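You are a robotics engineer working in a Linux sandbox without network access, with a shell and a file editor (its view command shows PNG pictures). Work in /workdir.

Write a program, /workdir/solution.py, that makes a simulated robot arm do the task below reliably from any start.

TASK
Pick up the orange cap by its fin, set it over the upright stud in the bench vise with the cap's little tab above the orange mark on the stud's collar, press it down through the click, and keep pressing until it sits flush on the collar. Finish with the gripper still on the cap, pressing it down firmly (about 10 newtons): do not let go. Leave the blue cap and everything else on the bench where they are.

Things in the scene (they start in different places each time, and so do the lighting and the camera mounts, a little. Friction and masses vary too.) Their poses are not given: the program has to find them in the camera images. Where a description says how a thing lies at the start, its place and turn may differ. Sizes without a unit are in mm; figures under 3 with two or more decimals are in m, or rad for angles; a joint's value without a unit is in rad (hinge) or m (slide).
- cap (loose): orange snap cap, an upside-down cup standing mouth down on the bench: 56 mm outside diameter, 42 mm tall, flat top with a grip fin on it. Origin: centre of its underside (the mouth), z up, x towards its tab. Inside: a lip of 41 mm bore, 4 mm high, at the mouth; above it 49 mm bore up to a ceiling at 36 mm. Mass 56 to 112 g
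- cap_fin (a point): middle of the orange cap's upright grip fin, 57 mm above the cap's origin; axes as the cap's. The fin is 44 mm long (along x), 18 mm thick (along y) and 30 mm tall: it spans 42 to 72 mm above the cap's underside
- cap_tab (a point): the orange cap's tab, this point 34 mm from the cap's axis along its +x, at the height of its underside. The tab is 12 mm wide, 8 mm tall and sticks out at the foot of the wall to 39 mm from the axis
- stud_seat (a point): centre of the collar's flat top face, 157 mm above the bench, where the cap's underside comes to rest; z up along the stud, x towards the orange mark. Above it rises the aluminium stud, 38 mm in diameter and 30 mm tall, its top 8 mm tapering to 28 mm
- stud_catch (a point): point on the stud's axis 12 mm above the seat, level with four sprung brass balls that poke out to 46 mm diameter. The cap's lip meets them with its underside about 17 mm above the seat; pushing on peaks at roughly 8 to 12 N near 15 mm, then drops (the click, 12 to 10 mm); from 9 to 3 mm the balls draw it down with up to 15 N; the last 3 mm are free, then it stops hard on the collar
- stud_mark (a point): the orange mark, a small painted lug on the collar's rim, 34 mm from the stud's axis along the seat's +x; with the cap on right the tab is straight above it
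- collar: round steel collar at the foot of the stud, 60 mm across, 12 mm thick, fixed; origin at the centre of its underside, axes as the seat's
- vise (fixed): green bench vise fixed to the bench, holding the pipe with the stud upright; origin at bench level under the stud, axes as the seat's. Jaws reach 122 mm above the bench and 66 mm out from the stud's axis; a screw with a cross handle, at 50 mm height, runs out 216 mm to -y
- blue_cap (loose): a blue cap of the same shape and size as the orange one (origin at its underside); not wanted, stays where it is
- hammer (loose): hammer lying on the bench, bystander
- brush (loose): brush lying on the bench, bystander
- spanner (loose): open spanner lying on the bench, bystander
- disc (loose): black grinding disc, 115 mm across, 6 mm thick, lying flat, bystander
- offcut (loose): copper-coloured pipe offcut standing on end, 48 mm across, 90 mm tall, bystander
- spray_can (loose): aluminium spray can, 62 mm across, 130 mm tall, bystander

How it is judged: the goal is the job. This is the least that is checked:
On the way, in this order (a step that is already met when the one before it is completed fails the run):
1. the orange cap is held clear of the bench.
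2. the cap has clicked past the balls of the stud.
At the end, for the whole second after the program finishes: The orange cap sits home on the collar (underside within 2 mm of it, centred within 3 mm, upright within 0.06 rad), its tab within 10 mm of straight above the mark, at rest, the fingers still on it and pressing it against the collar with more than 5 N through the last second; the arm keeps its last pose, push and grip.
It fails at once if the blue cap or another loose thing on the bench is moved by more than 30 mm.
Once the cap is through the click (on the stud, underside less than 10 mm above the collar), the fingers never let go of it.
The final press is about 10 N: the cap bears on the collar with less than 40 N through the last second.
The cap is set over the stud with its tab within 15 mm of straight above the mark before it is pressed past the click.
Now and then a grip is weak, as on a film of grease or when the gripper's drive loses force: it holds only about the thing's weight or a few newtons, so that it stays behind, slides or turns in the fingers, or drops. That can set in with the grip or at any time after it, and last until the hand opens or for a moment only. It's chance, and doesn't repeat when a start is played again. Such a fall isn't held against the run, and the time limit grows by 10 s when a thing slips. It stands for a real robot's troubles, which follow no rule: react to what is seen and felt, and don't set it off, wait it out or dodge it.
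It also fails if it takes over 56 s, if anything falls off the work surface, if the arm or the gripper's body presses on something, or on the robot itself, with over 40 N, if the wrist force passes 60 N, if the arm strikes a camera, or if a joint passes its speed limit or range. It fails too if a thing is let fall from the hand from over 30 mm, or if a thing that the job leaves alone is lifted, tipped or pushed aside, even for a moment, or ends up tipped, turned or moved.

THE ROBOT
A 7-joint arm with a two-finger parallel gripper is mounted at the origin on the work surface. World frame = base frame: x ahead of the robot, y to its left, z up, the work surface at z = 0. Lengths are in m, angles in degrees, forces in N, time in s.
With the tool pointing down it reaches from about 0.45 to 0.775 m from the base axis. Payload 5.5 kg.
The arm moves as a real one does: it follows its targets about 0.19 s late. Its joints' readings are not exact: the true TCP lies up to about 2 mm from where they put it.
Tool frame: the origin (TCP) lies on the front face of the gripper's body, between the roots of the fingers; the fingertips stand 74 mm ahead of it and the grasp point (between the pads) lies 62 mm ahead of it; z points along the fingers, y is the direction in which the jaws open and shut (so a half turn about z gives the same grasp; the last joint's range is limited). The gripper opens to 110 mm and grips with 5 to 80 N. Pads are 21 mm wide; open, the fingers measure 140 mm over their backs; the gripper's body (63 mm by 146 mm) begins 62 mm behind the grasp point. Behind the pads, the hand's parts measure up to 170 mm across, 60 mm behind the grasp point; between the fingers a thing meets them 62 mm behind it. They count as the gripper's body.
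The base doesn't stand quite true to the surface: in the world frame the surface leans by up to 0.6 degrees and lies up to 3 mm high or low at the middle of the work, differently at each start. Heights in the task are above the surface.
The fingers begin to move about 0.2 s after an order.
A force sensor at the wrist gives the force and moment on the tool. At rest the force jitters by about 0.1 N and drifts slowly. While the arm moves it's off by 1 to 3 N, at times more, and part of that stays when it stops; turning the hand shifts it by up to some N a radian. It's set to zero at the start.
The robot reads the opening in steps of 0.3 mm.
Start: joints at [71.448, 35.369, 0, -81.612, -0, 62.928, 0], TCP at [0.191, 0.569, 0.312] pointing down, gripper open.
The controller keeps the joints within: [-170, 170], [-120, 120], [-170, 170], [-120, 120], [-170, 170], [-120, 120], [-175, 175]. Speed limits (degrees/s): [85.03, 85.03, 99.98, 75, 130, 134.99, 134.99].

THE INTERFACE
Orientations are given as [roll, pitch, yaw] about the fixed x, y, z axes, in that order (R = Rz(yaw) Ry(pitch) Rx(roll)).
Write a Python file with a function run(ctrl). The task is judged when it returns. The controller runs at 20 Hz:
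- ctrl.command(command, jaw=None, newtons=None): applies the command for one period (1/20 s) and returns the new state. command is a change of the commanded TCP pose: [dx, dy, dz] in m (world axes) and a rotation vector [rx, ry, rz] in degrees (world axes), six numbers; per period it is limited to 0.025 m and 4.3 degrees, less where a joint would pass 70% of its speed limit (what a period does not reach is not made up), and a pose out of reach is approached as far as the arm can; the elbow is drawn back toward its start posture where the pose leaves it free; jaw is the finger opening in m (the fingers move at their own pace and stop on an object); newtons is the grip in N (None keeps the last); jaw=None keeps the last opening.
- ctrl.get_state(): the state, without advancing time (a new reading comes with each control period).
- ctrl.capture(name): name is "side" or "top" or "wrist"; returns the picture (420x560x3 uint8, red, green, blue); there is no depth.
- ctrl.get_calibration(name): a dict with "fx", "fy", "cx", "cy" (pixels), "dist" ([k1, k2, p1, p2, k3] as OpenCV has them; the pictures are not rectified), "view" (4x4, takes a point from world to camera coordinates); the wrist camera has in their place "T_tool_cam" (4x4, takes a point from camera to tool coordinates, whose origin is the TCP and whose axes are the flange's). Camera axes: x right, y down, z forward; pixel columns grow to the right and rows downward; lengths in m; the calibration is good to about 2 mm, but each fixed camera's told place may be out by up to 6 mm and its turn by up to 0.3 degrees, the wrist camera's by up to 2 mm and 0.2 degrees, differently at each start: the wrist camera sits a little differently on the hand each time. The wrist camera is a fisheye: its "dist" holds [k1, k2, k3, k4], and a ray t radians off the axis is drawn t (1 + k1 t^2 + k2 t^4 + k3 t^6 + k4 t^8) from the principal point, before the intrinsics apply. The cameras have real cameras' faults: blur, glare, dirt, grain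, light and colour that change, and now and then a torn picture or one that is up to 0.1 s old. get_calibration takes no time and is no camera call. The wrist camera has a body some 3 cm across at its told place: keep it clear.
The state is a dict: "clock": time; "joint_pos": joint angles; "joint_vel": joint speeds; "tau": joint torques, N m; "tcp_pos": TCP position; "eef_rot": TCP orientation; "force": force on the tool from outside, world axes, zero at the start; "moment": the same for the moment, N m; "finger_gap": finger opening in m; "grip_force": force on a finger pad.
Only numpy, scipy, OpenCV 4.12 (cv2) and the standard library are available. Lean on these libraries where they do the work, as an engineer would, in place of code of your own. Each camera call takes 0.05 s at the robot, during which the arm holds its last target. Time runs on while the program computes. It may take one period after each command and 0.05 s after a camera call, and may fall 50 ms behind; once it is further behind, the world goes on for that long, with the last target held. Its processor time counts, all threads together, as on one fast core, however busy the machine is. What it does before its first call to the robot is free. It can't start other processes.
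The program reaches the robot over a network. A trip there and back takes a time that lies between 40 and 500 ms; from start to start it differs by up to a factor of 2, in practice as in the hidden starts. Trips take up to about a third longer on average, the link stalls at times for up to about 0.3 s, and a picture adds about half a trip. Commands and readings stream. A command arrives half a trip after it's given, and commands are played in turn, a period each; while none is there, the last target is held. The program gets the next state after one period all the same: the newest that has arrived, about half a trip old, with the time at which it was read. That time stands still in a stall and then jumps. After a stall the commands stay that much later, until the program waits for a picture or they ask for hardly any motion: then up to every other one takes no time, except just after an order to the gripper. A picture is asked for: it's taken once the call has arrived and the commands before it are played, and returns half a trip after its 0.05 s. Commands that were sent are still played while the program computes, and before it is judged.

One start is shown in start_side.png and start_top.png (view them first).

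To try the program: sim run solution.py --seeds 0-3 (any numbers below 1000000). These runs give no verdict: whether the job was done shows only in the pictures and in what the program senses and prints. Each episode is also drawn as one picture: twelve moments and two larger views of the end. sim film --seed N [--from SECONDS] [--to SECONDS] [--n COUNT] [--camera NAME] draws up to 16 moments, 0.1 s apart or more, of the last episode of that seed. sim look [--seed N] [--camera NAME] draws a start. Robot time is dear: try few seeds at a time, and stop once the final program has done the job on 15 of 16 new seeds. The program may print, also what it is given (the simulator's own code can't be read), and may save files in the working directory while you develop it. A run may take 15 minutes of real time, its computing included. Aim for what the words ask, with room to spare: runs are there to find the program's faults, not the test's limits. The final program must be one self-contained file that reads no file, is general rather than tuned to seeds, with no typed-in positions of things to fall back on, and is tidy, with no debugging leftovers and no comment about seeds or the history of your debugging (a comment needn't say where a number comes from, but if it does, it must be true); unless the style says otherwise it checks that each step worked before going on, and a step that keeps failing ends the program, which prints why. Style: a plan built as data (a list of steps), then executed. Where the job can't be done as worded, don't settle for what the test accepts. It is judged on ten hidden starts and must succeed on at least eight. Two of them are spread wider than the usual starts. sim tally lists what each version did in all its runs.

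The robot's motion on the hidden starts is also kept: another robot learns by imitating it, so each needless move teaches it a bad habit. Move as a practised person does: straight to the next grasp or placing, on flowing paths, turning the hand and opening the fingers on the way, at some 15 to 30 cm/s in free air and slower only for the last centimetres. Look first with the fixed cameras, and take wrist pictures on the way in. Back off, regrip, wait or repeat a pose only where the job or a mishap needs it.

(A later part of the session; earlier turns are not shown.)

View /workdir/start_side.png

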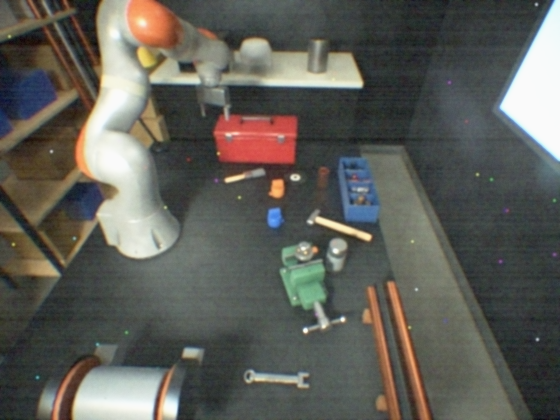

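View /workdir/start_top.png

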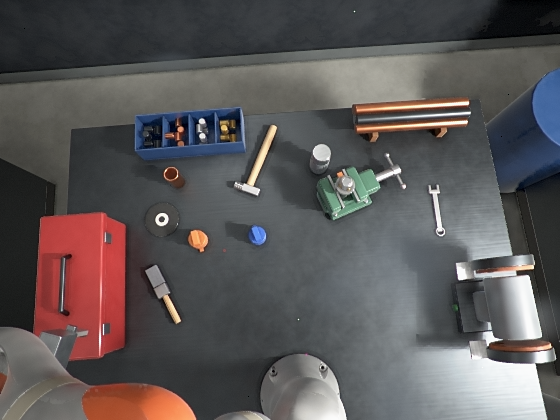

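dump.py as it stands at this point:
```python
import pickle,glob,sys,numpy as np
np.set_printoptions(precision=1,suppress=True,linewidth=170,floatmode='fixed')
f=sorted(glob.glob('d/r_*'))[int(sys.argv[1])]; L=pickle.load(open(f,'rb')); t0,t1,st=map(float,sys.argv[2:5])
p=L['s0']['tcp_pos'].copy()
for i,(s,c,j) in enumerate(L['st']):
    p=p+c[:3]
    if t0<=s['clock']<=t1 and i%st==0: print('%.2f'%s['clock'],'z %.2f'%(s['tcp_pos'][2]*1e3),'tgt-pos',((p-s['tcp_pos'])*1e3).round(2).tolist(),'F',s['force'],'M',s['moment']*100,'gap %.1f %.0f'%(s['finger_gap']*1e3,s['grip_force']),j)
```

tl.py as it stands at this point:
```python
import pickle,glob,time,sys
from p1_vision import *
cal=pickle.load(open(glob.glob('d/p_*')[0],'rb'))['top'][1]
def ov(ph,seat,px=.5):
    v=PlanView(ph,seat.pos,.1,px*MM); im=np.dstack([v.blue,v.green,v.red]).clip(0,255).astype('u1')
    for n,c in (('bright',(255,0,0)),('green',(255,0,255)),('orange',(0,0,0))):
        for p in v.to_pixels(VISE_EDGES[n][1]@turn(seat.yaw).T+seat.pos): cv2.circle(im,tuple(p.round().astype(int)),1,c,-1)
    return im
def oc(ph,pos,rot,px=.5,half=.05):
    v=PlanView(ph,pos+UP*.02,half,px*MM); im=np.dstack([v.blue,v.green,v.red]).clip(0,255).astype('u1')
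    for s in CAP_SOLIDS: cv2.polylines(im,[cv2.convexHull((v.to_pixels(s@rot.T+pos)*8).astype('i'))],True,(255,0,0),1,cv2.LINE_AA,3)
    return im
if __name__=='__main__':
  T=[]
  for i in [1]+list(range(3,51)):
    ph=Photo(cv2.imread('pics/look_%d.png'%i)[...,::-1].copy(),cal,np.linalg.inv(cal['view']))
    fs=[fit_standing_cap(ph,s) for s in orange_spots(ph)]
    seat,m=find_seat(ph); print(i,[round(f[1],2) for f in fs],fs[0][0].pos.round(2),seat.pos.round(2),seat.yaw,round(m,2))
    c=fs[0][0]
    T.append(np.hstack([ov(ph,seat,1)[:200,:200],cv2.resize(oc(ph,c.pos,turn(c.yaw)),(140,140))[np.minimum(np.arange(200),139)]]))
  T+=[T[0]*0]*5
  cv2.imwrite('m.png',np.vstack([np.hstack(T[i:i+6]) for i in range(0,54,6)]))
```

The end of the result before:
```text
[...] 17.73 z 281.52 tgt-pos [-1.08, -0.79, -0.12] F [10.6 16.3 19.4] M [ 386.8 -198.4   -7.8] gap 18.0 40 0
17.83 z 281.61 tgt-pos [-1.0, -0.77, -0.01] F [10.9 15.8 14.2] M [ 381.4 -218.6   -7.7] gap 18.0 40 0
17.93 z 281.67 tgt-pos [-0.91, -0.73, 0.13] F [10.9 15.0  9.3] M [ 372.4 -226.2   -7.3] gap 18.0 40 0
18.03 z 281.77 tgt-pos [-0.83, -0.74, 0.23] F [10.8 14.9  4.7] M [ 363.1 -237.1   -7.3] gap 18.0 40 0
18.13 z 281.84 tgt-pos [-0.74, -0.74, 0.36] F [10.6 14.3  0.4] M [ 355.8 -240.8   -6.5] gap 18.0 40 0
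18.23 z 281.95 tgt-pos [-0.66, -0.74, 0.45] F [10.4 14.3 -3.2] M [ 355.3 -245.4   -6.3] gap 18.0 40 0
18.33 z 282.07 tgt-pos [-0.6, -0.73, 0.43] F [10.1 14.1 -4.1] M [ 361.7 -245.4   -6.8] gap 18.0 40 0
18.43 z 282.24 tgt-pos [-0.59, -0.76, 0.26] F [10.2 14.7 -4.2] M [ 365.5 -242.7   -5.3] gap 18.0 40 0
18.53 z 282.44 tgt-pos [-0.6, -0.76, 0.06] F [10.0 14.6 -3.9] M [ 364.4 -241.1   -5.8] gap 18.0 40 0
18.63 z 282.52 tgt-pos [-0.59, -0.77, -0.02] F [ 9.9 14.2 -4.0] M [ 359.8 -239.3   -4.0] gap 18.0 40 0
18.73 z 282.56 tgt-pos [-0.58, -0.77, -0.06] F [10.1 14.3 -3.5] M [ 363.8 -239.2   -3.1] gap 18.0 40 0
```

```bash
cd /workdir; python3 dump.py -2 3.7 5.3 2;python3 dump.py -2 8.6 30 3; cat > sh.py <<'E'
import pickle,glob,sys
from tl import *
R=[]
for k in sys.argv[1:]:
    L=pickle.load(open(sorted(glob.glob('d/r_*'))[int(k)],'rb'))
    w=[p for p in L['photos'] if p[0]=='wrist']
    r=[cv2.resize(p[1][0][140:290,205:405,::-1],None,fx=3,fy=3,interpolation=cv2.INTER_CUBIC) for p in w][:3]
    R.append(np.hstack(r+[r[0]*0]*(3-len(r))))
cv2.imwrite('m.png',np.vstack(R))
E
python3 sh.py -2 -1
```

View /workdir/m.png

```text
3.87 z 120.85 tgt-pos [-0.13, -0.03, -0.85] F [-10.3  -6.7  43.4] M [-93.4 205.6   2.7] gap 18.0 40 0
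3.97 z 120.84 tgt-pos [-0.11, -0.05, -0.84] F [-10.5  -6.9  44.6] M [-97.1 207.9   2.1] gap 18.0 40 0
4.06 z 120.84 tgt-pos [-0.13, -0.05, -0.84] F [-10.5  -6.9  44.7] M [-98.5 210.6   2.4] gap 18.0 40 0
4.17 z 120.82 tgt-pos [-0.12, -0.04, -0.82] F [-10.6  -6.8  44.6] M [-95.4 212.0   3.4] gap 18.0 40 0
4.27 z 120.81 tgt-pos [-0.11, -0.14, 4.44] F [-10.5  -6.9  44.3] M [-95.4 212.4   0.5] gap 18.0 40 0
4.37 z 120.83 tgt-pos [-0.14, -1.04, 16.63] F [-10.4  -6.8  44.0] M [-95.7 212.7   3.2] gap 18.0 40 0
4.47 z 121.21 tgt-pos [-0.22, -4.47, 35.18] F [ 0.4  0.3 -2.2] M [-2.9 -2.9  1.1] gap 18.0 40 0
4.57 z 125.21 tgt-pos [-0.23, -12.82, 55.94] F [ 0.7  0.3 -2.4] M [-1.5 -3.8  1.1] gap 18.0 40 0
4.67 z 135.22 tgt-pos [-0.65, -26.22, 71.06] F [ 1.4  0.5 -3.4] M [ 0.3 -5.9  2.5] gap 18.0 40 0
4.77 z 151.42 tgt-pos [-1.15, -41.66, 77.15] F [-1.0  1.1 -2.6] M [ 6.2 -4.7  2.4] gap 18.0 40 0
4.87 z 172.91 tgt-pos [-1.83, -56.15, 74.99] F [-1.5  2.3 -1.7] M [ 8.6 -4.0  1.0] gap 18.0 40 0
4.97 z 196.25 tgt-pos [-2.43, -67.85, 68.23] F [-1.2  2.3 -2.6] M [ 7.5 -6.4  2.7] gap 18.0 40 0
5.07 z 218.62 tgt-pos [-2.87, -76.7, 59.98] F [ 0.5  2.7 -0.9] M [ 4.1 -4.4  1.2] gap 18.0 40 0
5.17 z 238.86 tgt-pos [-3.2, -83.19, 51.7] F [2.7 0.1 0.5] M [ 3.2 -4.7  2.0] gap 18.0 40 0
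5.26 z 255.14 tgt-pos [-3.45, -89.77, 45.46] F [ 1.6  0.3 -0.3] M [ 3.4 -3.4  1.2] gap 18.0 40 0
8.63 z 308.96 tgt-pos [0.02, -0.01, -1.76] F [ 0.9 -0.0 -1.1] M [-1.9 -4.5  2.1] gap 18.0 40 0
8.78 z 308.05 tgt-pos [-0.0, -0.03, -1.75] F [ 1.0 -0.4 -0.7] M [-4.1 -2.6  3.0] gap 18.0 40 0
8.93 z 307.18 tgt-pos [0.01, -0.01, -1.78] F [ 0.6 -0.5 -0.6] M [-3.3 -2.9 -0.7] gap 18.0 40 0
9.08 z 306.27 tgt-pos [0.0, -0.01, -1.77] F [ 0.4 -0.4 -0.7] M [-2.3 -6.9  3.4] gap 18.0 40 0
9.23 z 305.38 tgt-pos [0.0, -0.01, -1.78] F [ 0.6 -0.3 -0.8] M [-2.3 -6.1  1.7] gap 18.0 40 0
9.38 z 304.48 tgt-pos [0.01, -0.02, -1.78] F [ 0.6 -0.2 -0.7] M [-4.9 -5.0 -0.1] gap 18.0 40 0
9.53 z 303.57 tgt-pos [0.01, -0.02, -1.77] F [ 0.6 -0.7 -1.0] M [-5.1 -4.8  2.9] gap 18.0 40 0
9.68 z 302.67 tgt-pos [0.02, 0.0, -1.77] F [ 0.8 -0.6 -0.5] M [-3.0 -5.9  4.2] gap 18.0 40 0
9.83 z 301.79 tgt-pos [-0.01, -0.01, -1.79] F [ 0.6 -0.3 -0.5] M [-3.1 -4.9  3.4] gap 18.0 40 0
9.98 z 300.89 tgt-pos [-0.01, -0.02, -1.79] F [ 0.9 -0.4 -0.9] M [-2.7 -5.1  1.8] gap 18.0 40 0
10.13 z 299.99 tgt-pos [-0.0, -0.0, -1.79] F [ 1.1 -0.1 -1.0] M [-1.9 -5.0  3.8] gap 18.0 40 0
10.28 z 299.11 tgt-pos [-0.01, -0.01, -1.81] F [ 0.7 -0.5 -1.6] M [-4.5 -6.0  2.7] gap 18.0 40 0
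10.43 z 298.22 tgt-pos [0.01, -0.04, -1.82] F [ 0.9 -0.1 -1.1] M [-0.4 -4.9  3.1] gap 18.0 40 0
10.58 z 297.27 tgt-pos [0.01, 0.01, -1.77] F [ 0.9 -0.4 -1.1] M [-0.9 -6.0  2.5] gap 18.0 40 0
10.73 z 296.36 tgt-pos [0.02, -0.02, -1.76] F [ 1.0 -0.3 -0.7] M [-4.8 -3.5  2.9] gap 18.0 40 0
10.88 z 295.49 tgt-pos [-0.0, -0.01, -1.79] F [ 0.4 -0.7 -0.6] M [-3.6 -4.9  2.0] gap 18.0 40 0
11.03 z 294.57 tgt-pos [0.01, -0.01, -1.77] F [ 0.4 -0.2 -0.3] M [-2.4 -5.8  2.3] gap 18.0 40 0
11.18 z 293.74 tgt-pos [0.01, 0.01, -1.84] F [ 0.8 -0.3 -1.2] M [-1.4 -5.8  2.2] gap 18.0 40 0
11.33 z 292.79 tgt-pos [-0.0, -0.02, -1.79] F [ 1.1 -0.6 -1.1] M [-2.5 -5.6  4.1] gap 18.0 40 0
11.48 z 291.87 tgt-pos [0.02, -0.01, -1.77] F [ 0.6 -0.0 -0.3] M [ 5.0 -7.1  3.3] gap 18.0 40 0
11.63 z 291.07 tgt-pos [-0.05, -0.09, -1.87] F [0.9 2.6 5.4] M [70.4 -0.0  2.5] gap 18.0 40 0
11.78 z 290.33 tgt-pos [-0.04, -0.17, -2.03] F [-1.0  3.3 10.0] M [107.3  40.7   1.0] gap 18.0 40 0
11.93 z 289.49 tgt-pos [-0.14, -0.13, -2.09] F [ 0.0  2.8 13.1] M [89.1 18.0  1.8] gap 18.0 40 0
12.08 z 288.64 tgt-pos [-0.18, -0.02, -2.14] F [ 0.2  1.6 11.6] M [45.9 14.4  1.3] gap 18.0 40 0
12.23 z 287.68 tgt-pos [-0.14, -0.05, -2.08] F [0.4 1.7 9.1] M [49.7 11.4  3.0] gap 18.0 40 0
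12.38 z 286.67 tgt-pos [-0.08, -0.07, -1.97] F [0.7 1.2 5.7] M [44.5  5.6  1.8] gap 18.0 40 0
12.53 z 285.66 tgt-pos [-0.02, -0.09, -1.86] F [0.3 1.2 2.5] M [44.0  5.8  1.3] gap 18.0 40 0
12.68 z 284.75 tgt-pos [-0.02, -0.1, -1.85] F [0.3 0.9 1.7] M [40.4  2.9 -0.4] gap 18.0 40 0
12.83 z 283.80 tgt-pos [0.02, -0.1, -1.35] F [0.4 1.7 1.6] M [48.4  1.9  0.9] gap 18.0 40 0
12.98 z 283.02 tgt-pos [0.03, -0.09, -1.02] F [0.2 1.4 0.6] M [40.8  1.9  1.1] gap 18.0 40 0
13.13 z 282.45 tgt-pos [0.03, -0.11, -0.9] F [ 0.5  1.5 -1.1] M [42.8 -1.5  0.8] gap 18.0 40 0
13.28 z 281.95 tgt-pos [0.05, -0.13, -0.85] F [ 0.3  1.6 -1.9] M [42.4  2.9  3.4] gap 18.0 40 0
13.43 z 281.48 tgt-pos [0.05, -0.14, -0.83] F [ 0.9  1.3 -3.3] M [43.1 -7.8  0.9] gap 18.0 40 0
13.58 z 281.00 tgt-pos [0.06, -0.12, -0.8] F [ 0.7  1.3 -3.6] M [37.4 -6.1  2.4] gap 18.0 40 0
13.73 z 280.52 tgt-pos [0.08, -0.16, -0.77] F [ 0.7  0.8 -4.4] M [36.8 -5.2  1.1] gap 18.0 40 0
13.88 z 280.01 tgt-pos [0.12, -0.16, -0.71] F [ 0.9  1.1 -5.9] M [ 34.2 -10.9   3.1] gap 18.0 40 0
14.03 z 279.55 tgt-pos [0.14, -0.14, -0.7] F [ 0.8  1.0 -6.7] M [32.5 -8.5  1.8] gap 18.0 40 0
14.18 z 279.06 tgt-pos [0.15, -0.17, -0.66] F [ 0.7  1.4 -7.5] M [ 35.3 -10.5   2.6] gap 18.0 40 0
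14.33 z 278.62 tgt-pos [0.14, -0.18, -0.67] F [ 1.3  2.2 -7.8] M [ 57.5 -16.7   1.3] gap 18.0 40 0
14.48 z 278.17 tgt-pos [0.12, -0.25, -0.67] F [ 1.5  2.9 -8.3] M [ 76.4 -21.6   1.6] gap 18.0 40 0
14.63 z 277.68 tgt-pos [0.17, -0.3, -0.63] F [ 1.0  3.5 -6.9] M [ 84.8 -10.2   2.2] gap 18.0 40 0
14.78 z 277.31 tgt-pos [0.12, -0.27, -0.71] F [ 0.6  2.9 -4.5] M [79.4 -2.7  0.4] gap 18.0 40 0
14.93 z 276.91 tgt-pos [0.1, -0.21, -0.76] F [ 0.4  1.9 -3.4] M [51.1 -4.7  0.2] gap 18.0 40 0
15.08 z 276.52 tgt-pos [0.04, -0.09, -0.82] F [ 0.6  0.9 -2.0] M [18.8 -5.9  1.1] gap 18.0 40 0
15.23 z 276.12 tgt-pos [0.01, -0.02, -0.87] F [ 0.2 -0.3 -0.9] M [-0.8 -1.3  0.4] gap 18.0 40 0
15.38 z 275.70 tgt-pos [0.02, -0.02, -0.9] F [ 0.5 -0.3 -1.2] M [-3.0 -3.6  1.5] gap 18.0 40 0
15.53 z 275.36 tgt-pos [0.01, -0.0, -1.01] F [ 0.2 -0.2 -1.1] M [-3.7 -3.1  1.8] gap 18.0 40 0
15.68 z 275.01 tgt-pos [0.02, 0.0, -1.11] F [ 0.5 -0.6 -1.2] M [-3.4 -3.1  2.0] gap 18.0 40 0
15.83 z 274.59 tgt-pos [0.02, -0.02, -1.14] F [ 0.8 -0.5 -0.9] M [-1.6 -4.8  1.7] gap 18.0 40 0
15.97 z 274.18 tgt-pos [0.01, -0.02, -1.18] F [ 0.5 -0.6 -0.7] M [-1.9 -3.4 -0.3] gap 18.0 40 0
16.13 z 273.93 tgt-pos [-0.08, 0.08, -1.38] F [-1.2 -1.4 12.5] M [ 9.8 50.5  5.7] gap 18.0 40 0
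16.28 z 273.80 tgt-pos [-0.09, 0.19, -1.55] F [-5.6 -0.8 28.4] M [ 38.9 128.3   8.3] gap 18.0 40 0
16.43 z 273.71 tgt-pos [-0.11, 0.2, -1.46] F [-10.0   0.9  44.9] M [ 77.4 216.6   9.9] gap 18.0 40 0
```

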